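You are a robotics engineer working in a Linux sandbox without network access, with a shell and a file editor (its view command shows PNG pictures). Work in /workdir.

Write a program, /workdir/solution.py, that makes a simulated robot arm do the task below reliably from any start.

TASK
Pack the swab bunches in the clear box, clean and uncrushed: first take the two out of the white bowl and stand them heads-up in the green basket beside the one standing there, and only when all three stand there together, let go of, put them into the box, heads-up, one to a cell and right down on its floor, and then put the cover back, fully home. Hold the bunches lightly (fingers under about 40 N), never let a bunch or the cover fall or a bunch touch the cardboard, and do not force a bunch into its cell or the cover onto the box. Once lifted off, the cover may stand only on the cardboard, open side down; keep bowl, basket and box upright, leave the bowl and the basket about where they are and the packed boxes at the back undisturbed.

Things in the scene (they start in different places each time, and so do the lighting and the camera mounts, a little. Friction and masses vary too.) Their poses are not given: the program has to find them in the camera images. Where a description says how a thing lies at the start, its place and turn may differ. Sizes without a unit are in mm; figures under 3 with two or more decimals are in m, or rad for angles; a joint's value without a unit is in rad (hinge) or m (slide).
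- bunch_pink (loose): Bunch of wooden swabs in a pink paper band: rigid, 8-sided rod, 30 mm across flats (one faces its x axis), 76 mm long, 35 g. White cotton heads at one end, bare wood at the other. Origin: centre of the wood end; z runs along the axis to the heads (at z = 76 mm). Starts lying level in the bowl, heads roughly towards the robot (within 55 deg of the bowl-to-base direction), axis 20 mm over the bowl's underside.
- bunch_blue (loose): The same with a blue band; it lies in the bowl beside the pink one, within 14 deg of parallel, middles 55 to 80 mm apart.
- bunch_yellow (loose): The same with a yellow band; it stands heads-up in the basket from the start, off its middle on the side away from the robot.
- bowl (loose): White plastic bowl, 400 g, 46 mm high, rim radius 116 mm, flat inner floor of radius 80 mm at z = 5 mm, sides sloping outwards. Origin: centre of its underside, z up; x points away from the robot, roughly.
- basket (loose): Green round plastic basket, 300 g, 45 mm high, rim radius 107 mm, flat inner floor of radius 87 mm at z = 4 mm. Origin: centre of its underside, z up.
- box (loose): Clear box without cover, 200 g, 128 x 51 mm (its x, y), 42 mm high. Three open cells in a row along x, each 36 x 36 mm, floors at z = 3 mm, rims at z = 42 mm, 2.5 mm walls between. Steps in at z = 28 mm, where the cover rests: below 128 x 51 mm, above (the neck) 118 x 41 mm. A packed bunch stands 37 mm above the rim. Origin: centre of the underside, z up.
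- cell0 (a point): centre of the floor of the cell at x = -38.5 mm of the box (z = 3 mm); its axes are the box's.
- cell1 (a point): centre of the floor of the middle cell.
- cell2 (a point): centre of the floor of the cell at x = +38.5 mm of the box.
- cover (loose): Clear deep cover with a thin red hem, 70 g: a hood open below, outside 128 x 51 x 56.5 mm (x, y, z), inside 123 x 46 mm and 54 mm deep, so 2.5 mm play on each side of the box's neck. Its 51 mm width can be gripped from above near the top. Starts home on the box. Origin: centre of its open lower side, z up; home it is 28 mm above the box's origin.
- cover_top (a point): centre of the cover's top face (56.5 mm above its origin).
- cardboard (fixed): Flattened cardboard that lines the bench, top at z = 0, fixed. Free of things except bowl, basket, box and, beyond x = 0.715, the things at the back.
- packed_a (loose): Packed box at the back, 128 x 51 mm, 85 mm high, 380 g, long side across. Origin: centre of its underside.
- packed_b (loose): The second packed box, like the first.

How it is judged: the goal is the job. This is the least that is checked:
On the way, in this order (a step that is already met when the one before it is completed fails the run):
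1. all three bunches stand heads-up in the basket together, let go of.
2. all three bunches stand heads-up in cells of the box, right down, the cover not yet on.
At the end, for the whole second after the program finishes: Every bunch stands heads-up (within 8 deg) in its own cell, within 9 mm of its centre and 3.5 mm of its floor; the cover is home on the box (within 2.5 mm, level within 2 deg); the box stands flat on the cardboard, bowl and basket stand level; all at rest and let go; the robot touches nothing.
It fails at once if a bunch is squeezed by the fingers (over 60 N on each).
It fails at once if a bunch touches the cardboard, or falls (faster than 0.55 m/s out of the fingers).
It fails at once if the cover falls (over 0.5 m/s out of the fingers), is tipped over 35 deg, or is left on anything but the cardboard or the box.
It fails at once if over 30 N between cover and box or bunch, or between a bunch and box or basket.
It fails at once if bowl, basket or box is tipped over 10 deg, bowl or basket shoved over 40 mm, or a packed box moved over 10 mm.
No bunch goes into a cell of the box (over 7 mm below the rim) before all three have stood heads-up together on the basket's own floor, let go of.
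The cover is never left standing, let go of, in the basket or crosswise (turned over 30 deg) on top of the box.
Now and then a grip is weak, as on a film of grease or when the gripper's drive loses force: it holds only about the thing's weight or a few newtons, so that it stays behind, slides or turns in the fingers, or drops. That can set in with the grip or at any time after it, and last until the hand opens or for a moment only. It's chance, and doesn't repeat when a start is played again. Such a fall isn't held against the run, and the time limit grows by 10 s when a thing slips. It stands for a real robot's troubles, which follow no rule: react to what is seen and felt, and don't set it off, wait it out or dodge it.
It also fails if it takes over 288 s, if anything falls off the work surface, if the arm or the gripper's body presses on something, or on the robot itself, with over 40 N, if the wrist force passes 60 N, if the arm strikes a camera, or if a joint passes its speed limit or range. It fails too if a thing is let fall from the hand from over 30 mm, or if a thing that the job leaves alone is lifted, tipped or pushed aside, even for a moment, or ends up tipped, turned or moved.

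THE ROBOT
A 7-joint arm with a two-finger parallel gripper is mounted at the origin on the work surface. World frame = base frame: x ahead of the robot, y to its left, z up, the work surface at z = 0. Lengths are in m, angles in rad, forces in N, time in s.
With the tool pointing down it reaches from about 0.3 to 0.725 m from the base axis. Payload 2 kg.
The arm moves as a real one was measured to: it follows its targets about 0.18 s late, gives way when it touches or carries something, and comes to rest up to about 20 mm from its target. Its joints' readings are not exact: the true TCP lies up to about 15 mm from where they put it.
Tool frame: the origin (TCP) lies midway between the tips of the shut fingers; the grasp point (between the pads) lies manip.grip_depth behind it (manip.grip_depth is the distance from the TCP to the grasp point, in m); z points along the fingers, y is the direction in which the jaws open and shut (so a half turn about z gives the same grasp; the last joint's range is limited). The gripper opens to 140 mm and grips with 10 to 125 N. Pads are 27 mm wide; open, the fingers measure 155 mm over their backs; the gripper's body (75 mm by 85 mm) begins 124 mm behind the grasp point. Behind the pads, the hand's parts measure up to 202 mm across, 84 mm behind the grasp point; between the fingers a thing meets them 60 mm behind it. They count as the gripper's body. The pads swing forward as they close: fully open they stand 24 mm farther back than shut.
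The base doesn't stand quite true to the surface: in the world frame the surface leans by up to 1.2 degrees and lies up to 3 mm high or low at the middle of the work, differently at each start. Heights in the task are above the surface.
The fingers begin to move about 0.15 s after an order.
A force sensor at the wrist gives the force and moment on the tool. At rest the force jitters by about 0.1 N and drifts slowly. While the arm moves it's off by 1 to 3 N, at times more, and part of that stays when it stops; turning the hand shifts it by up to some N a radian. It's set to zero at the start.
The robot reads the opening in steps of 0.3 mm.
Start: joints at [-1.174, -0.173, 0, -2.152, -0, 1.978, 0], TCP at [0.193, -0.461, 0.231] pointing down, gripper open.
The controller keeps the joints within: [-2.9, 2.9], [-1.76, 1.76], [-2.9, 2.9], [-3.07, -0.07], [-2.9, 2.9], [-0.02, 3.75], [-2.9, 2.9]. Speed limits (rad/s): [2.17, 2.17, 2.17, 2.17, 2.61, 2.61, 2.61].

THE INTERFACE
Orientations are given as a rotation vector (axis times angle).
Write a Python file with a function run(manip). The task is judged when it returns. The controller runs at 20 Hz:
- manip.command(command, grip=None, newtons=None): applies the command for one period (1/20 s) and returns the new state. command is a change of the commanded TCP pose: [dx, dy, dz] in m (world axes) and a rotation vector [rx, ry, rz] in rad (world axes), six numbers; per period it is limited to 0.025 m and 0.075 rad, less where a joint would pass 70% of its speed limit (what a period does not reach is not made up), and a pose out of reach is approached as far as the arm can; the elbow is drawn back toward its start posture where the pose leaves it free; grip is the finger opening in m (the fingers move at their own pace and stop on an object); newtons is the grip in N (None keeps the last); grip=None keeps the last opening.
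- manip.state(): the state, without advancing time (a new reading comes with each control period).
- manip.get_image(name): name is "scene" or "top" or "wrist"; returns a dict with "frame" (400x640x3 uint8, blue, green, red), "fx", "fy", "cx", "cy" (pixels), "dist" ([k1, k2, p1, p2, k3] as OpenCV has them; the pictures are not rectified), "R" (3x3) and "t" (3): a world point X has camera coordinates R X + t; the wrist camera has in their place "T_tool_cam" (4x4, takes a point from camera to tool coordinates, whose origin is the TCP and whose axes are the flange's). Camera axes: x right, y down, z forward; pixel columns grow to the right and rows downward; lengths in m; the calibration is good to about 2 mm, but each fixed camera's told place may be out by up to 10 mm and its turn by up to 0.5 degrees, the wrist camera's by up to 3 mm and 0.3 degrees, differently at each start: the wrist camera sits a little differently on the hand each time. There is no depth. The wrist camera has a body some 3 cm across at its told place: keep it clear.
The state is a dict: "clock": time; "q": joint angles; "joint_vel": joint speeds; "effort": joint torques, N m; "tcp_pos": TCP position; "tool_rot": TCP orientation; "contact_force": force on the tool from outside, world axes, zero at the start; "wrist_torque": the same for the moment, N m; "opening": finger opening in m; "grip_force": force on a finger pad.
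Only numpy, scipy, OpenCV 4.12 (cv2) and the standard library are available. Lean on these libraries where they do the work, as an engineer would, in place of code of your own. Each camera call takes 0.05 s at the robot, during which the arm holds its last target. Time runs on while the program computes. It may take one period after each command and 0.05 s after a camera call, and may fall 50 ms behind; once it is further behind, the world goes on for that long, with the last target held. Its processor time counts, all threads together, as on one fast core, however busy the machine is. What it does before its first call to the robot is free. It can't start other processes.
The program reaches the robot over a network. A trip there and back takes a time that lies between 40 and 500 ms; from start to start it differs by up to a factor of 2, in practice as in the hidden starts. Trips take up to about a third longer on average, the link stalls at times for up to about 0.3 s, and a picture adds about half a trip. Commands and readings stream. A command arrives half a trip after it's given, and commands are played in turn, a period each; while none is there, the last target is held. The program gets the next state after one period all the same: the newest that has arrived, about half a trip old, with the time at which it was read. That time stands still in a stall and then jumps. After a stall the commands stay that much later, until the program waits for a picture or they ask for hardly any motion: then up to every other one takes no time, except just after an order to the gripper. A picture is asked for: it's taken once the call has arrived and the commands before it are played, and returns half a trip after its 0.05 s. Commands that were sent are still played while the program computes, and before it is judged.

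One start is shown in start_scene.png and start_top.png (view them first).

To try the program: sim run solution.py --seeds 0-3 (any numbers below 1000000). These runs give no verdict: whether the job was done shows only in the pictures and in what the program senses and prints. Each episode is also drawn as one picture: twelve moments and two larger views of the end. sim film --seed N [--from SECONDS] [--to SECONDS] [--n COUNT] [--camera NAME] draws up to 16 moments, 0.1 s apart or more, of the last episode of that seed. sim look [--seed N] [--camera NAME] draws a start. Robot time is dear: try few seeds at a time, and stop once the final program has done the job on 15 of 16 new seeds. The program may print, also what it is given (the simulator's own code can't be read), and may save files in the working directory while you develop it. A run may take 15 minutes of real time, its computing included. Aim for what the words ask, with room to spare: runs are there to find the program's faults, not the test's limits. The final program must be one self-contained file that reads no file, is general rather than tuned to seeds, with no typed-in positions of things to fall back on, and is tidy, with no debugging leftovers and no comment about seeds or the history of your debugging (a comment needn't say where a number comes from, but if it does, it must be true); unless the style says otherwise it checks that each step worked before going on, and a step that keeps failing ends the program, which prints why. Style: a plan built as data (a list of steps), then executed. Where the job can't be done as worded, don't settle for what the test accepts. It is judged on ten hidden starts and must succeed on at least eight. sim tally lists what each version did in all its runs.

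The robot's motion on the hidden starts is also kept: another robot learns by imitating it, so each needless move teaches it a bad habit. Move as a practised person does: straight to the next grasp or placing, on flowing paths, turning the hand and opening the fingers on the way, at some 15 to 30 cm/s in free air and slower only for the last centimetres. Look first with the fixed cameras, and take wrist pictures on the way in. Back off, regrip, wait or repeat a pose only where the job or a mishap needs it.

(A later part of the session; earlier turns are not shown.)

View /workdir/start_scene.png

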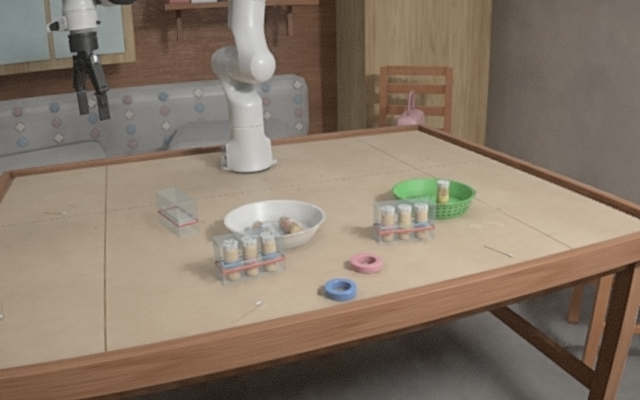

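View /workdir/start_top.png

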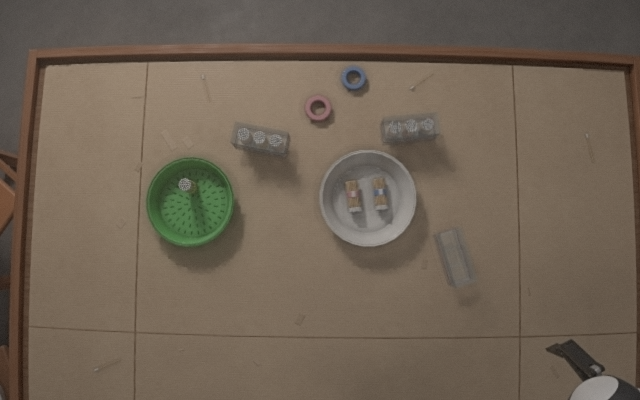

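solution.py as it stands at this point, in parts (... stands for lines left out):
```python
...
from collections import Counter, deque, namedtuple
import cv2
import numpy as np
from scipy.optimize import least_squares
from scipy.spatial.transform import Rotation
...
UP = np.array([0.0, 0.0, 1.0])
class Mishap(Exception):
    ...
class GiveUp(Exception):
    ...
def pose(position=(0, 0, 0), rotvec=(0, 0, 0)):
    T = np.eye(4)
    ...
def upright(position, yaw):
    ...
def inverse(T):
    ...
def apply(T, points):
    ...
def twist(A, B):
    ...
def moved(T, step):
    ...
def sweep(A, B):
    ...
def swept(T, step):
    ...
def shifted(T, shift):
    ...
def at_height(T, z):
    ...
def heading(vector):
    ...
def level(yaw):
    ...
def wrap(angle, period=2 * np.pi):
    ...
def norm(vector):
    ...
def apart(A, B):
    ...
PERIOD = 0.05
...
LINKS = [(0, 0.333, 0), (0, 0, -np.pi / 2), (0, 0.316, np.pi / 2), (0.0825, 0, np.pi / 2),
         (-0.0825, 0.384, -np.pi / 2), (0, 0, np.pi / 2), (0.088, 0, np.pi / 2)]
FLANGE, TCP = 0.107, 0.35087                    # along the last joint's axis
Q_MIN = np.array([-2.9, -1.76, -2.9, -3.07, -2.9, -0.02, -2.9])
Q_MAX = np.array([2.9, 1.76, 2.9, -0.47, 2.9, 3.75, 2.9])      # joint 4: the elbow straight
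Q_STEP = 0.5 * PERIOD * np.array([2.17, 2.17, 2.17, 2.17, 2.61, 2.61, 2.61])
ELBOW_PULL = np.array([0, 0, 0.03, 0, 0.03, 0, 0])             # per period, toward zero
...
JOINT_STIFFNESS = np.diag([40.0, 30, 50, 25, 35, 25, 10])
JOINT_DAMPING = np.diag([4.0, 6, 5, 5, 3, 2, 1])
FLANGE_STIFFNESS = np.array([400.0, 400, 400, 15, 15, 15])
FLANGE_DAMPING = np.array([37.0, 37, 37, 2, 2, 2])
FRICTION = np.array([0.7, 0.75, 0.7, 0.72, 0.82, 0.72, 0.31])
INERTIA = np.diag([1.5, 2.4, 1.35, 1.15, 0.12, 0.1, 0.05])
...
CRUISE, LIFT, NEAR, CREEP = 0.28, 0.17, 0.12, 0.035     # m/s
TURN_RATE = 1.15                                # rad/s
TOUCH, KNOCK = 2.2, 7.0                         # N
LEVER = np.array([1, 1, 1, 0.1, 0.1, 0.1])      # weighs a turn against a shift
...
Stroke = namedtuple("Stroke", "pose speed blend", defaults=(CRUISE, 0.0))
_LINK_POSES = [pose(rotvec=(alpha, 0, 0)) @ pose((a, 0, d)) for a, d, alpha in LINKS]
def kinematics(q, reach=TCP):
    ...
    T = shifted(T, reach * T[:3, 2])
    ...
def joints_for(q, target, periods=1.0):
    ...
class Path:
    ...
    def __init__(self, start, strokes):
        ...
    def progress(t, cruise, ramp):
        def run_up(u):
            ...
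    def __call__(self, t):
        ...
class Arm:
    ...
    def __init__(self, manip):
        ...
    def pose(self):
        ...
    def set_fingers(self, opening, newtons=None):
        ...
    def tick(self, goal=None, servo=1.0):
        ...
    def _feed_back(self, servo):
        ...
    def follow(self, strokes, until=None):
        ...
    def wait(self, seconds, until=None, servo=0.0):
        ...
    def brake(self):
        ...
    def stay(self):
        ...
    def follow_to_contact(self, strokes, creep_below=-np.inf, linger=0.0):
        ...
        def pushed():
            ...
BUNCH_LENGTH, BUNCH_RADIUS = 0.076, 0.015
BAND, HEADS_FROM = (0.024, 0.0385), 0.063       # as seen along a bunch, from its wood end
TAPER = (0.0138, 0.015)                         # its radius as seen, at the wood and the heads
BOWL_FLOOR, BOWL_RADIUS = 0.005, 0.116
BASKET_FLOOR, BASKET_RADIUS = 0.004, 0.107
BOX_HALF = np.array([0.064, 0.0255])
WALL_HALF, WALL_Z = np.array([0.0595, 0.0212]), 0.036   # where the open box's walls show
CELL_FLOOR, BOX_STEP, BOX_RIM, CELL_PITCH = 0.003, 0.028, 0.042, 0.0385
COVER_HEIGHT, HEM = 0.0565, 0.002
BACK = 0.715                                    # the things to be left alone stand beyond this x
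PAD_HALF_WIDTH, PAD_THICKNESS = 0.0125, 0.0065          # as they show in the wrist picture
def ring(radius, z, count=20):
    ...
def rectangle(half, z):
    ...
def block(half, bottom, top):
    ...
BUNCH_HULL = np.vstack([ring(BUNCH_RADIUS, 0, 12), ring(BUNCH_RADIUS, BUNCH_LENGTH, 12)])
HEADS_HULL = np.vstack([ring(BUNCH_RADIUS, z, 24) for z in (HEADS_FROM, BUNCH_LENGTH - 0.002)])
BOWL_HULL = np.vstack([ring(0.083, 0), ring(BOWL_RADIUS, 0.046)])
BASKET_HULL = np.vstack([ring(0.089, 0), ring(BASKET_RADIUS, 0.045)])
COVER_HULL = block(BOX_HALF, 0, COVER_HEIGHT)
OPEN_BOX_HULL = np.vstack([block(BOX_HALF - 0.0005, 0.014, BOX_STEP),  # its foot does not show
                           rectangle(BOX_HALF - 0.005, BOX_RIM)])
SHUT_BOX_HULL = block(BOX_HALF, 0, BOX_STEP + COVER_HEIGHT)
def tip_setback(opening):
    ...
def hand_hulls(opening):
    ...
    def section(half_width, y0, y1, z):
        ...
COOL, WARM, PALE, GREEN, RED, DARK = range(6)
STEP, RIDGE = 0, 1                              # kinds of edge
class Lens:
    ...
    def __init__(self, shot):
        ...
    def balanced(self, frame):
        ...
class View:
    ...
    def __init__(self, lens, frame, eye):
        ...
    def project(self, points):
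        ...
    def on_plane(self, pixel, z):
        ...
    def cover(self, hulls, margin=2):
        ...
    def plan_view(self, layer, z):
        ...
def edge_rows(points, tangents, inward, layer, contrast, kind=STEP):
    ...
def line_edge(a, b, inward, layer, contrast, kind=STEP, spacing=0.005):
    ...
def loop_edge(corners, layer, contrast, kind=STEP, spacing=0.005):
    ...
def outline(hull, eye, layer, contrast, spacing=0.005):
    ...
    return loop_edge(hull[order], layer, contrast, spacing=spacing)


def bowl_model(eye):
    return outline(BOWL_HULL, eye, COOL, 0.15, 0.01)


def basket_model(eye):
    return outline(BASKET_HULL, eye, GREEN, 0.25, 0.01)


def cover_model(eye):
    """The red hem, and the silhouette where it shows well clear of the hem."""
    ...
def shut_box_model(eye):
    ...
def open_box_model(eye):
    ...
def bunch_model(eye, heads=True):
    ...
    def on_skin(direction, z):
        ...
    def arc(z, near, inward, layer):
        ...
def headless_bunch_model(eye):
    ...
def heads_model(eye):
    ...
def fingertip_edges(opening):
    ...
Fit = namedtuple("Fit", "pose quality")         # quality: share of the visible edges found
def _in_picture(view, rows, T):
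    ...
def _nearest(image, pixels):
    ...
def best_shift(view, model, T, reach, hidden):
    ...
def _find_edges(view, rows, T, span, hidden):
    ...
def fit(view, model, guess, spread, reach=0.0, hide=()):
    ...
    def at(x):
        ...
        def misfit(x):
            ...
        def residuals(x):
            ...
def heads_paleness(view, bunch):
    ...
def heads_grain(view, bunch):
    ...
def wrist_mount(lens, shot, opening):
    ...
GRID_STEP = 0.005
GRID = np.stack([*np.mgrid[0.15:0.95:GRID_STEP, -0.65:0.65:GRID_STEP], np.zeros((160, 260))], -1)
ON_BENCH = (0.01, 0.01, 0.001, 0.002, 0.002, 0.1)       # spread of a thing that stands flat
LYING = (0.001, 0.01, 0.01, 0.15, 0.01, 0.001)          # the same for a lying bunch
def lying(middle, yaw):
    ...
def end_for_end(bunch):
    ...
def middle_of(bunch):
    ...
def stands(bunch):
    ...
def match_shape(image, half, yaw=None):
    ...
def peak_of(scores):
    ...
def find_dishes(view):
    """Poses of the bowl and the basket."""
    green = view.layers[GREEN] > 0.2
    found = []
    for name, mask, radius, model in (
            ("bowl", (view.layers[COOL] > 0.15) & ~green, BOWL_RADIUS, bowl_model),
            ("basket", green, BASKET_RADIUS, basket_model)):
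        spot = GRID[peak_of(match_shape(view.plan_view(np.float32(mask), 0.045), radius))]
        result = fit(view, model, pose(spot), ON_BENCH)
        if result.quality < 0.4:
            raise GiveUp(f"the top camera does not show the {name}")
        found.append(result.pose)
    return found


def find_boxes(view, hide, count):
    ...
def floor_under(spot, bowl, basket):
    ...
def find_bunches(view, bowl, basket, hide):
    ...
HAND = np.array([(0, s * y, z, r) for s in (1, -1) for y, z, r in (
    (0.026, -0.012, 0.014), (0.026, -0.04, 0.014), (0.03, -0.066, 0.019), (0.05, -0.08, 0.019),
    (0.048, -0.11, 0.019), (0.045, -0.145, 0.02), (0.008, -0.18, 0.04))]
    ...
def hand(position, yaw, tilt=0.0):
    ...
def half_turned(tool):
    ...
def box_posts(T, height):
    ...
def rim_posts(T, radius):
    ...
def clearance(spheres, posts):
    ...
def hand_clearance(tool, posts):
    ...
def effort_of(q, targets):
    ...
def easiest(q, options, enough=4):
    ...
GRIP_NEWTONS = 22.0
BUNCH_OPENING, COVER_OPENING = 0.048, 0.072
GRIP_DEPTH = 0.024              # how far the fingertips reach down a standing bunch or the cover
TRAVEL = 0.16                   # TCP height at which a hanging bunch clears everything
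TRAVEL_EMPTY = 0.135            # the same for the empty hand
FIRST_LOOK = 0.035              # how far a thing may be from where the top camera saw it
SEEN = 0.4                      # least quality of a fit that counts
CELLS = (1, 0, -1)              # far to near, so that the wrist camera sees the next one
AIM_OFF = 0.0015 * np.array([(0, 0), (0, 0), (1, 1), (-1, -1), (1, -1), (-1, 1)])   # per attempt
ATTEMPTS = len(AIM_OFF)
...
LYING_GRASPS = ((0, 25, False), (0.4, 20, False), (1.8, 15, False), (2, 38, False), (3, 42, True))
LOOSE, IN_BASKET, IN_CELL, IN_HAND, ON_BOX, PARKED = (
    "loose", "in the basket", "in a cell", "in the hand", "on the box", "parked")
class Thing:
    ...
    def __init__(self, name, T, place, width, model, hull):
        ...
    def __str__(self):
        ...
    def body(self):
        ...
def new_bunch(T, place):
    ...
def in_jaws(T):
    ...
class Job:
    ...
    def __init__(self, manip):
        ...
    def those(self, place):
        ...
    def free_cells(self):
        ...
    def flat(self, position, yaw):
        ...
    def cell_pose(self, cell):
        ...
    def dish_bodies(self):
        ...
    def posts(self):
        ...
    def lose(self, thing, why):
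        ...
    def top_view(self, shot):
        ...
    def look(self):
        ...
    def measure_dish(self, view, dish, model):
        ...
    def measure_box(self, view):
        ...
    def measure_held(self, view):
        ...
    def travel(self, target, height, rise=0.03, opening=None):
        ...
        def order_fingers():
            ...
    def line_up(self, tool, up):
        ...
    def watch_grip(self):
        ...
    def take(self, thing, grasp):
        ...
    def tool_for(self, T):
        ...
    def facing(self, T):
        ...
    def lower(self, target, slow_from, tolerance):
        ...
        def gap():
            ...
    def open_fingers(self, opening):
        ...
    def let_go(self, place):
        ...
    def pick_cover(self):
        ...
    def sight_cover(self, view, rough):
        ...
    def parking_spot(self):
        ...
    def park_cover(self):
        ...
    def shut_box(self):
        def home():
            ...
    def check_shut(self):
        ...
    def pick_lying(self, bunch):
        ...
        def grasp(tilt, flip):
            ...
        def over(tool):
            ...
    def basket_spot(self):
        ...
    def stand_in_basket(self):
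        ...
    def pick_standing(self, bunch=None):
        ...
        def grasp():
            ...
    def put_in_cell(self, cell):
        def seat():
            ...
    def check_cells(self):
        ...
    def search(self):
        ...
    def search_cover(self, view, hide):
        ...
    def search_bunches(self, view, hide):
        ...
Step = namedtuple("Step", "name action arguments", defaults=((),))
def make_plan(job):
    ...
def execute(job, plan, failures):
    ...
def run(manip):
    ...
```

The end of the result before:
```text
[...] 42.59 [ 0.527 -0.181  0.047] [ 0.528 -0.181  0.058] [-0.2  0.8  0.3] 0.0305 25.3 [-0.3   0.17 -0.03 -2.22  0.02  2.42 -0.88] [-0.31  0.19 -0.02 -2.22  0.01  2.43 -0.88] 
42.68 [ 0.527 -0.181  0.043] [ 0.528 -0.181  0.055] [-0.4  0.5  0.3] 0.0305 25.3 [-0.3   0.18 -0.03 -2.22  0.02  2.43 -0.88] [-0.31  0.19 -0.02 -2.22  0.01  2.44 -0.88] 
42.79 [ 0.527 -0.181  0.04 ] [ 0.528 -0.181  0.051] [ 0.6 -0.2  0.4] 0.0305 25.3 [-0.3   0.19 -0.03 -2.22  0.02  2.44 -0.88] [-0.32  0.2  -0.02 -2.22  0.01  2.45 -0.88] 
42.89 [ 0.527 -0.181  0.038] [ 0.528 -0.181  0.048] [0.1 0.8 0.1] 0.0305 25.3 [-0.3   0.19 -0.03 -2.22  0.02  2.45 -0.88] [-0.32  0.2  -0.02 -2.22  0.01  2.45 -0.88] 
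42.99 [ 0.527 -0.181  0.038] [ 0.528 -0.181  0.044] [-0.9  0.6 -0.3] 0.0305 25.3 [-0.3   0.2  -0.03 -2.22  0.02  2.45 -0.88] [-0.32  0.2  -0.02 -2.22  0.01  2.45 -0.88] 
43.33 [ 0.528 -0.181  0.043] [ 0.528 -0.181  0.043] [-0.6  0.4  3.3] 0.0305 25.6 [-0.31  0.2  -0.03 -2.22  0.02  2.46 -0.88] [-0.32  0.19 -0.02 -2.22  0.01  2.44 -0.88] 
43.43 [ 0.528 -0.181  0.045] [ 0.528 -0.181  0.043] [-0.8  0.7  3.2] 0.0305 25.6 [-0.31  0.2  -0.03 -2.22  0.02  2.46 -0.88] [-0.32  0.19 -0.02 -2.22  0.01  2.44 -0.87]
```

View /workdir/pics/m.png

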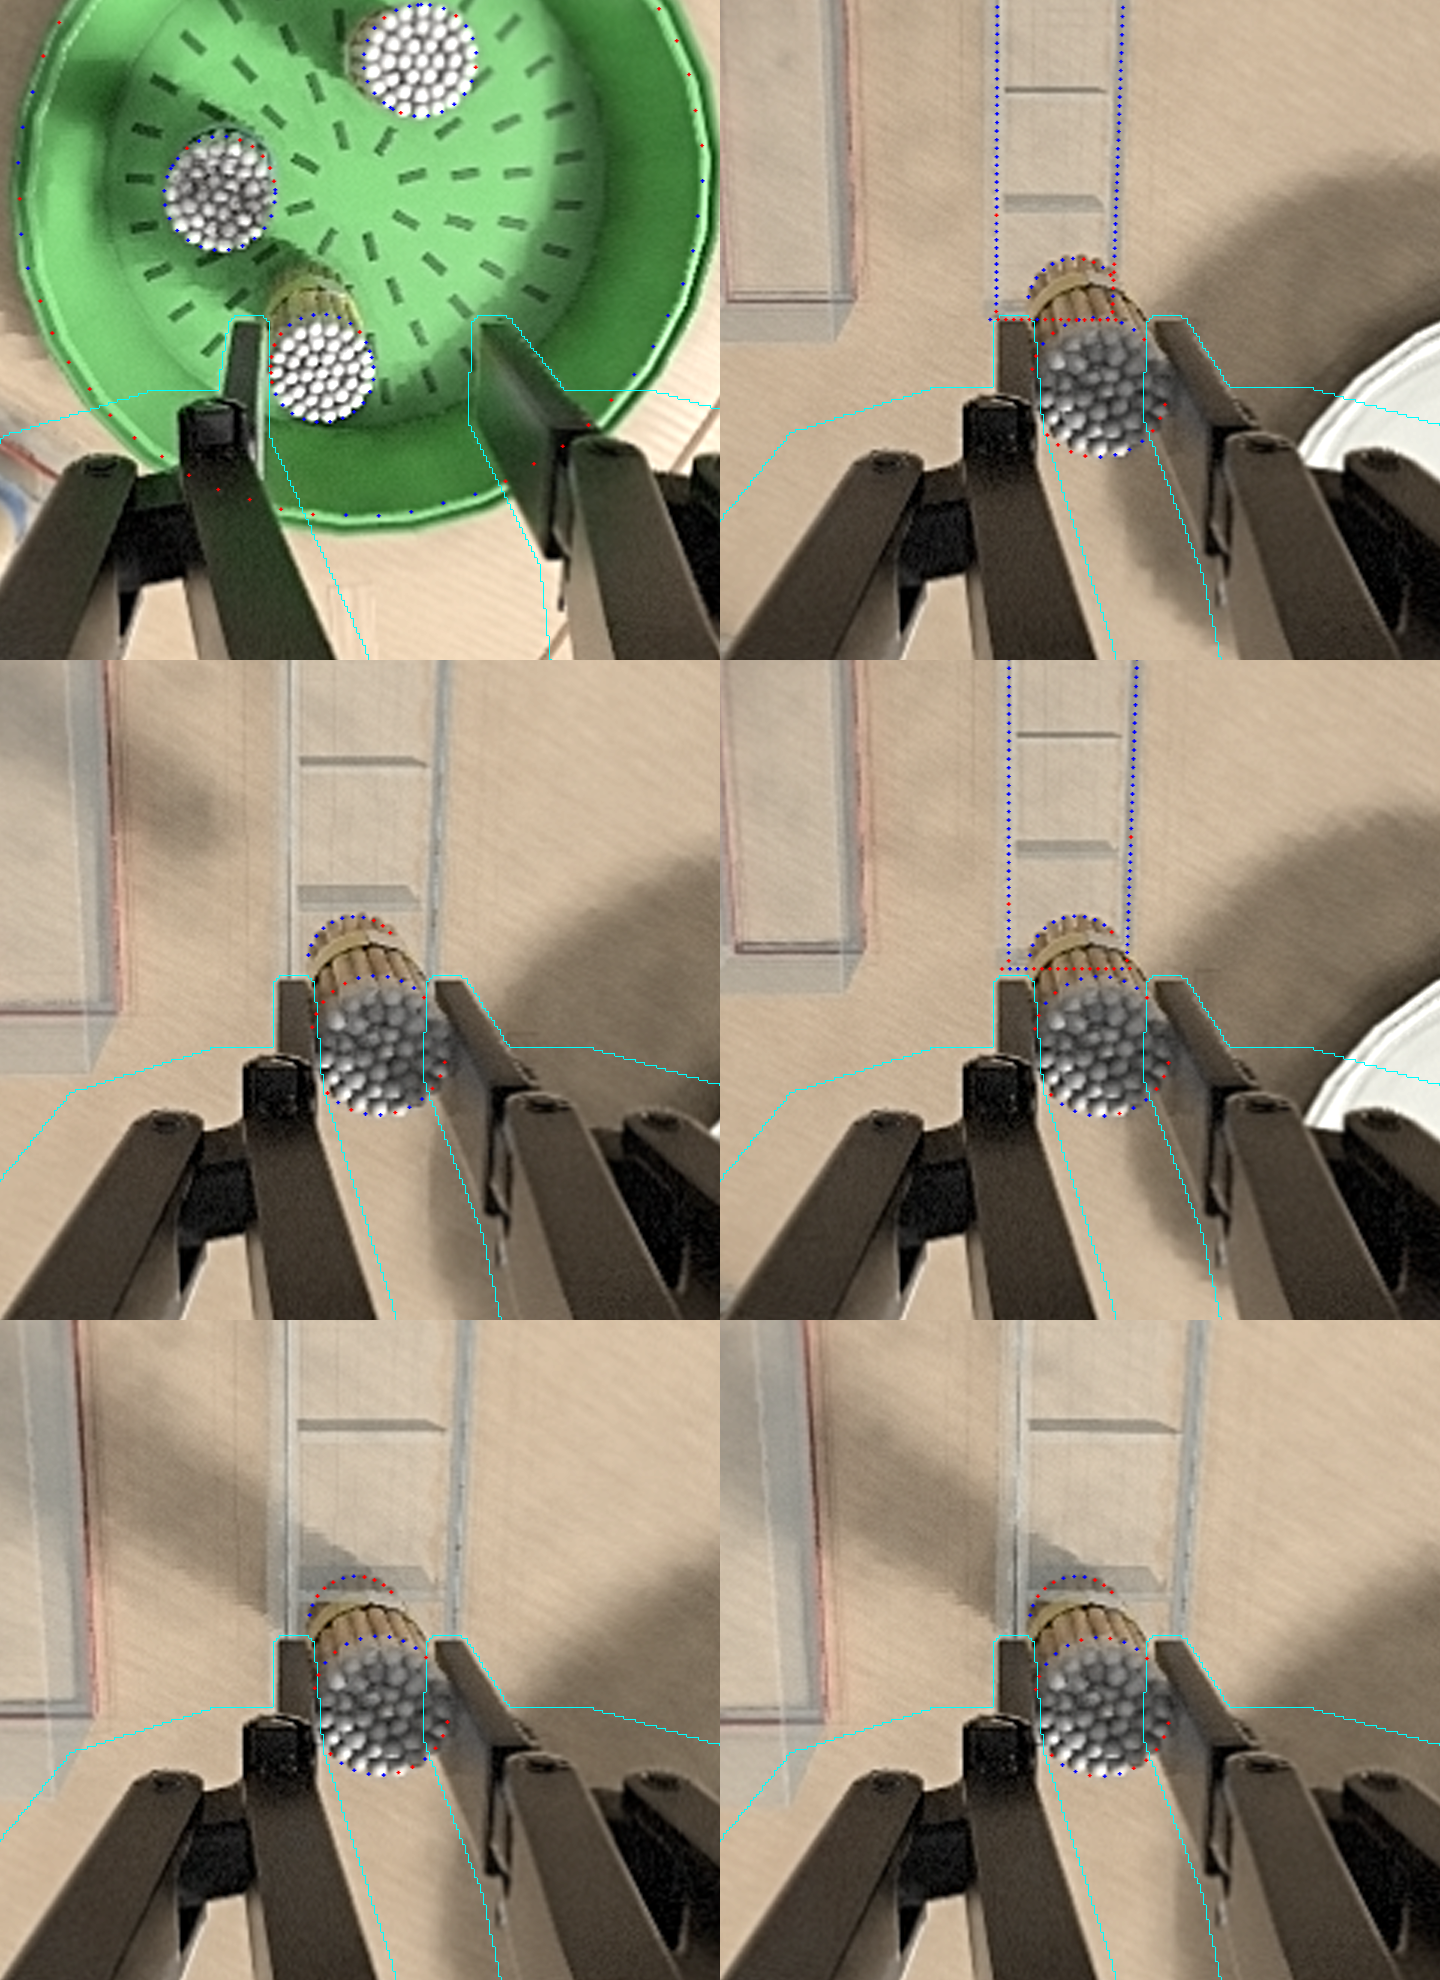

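```bash
cd /workdir && cat > t14.py <<'E'
exec(open('dev.py').read());import sys
O=[]
for seed in (0,1,2,3,4,5,8):
    G,L,V=load(seed)
    f=[f for f in G['fits'] if f[1]=='basket_model' and f[0]>=0 and V[f[0]].tool[2,2]<-.95][0];v=V[f[0]]
    a,r=np.meshgrid(np.linspace(0,2*np.pi,900),np.linspace(.095,.119,60));P=np.stack([r*np.cos(a),r*np.sin(a),0*a+.045],-1)
    px=np.float32(v.project(apply(f[6],P.reshape(-1,3)))).reshape(60,900,2)
    im=cv2.remap(cv2.remap(v.frame,*L.maps,1),px,None,1);g=cv2.remap(v.layers[GREEN],px,None,1);h=cv2.remap(v.hidden,px,None,0,borderValue=1)
    im[30,::6]=(0,0,255);O.append(np.hstack([im,cv2.cvtColor(np.uint8(np.clip(g*300+20,0,255)),8)]))
    print(seed,np.round([np.median(g[i][h[i]==0]) for i in range(10,50,3)],2))
sheet(O,1);print(L.K)
E
timeout 100 python3 t14.py
```

View /workdir/pics/m.png

```text
0 [0.55 0.46 0.38 0.42 0.56 0.52 0.33 0.21 0.1  0.04 0.02 0.01 0.01 0.01]
Traceback (most recent call last):
  File "/workdir/t14.py", line 5, in <module>
    f=[f for f in G['fits'] if f[1]=='basket_model' and f[0]>=0 and V[f[0]].tool[2,2]<-.95][0];v=V[f[0]]
                                                                    ^^^^^^^^^^^^
AttributeError: 'NoneType' object has no attribute 'tool'
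```

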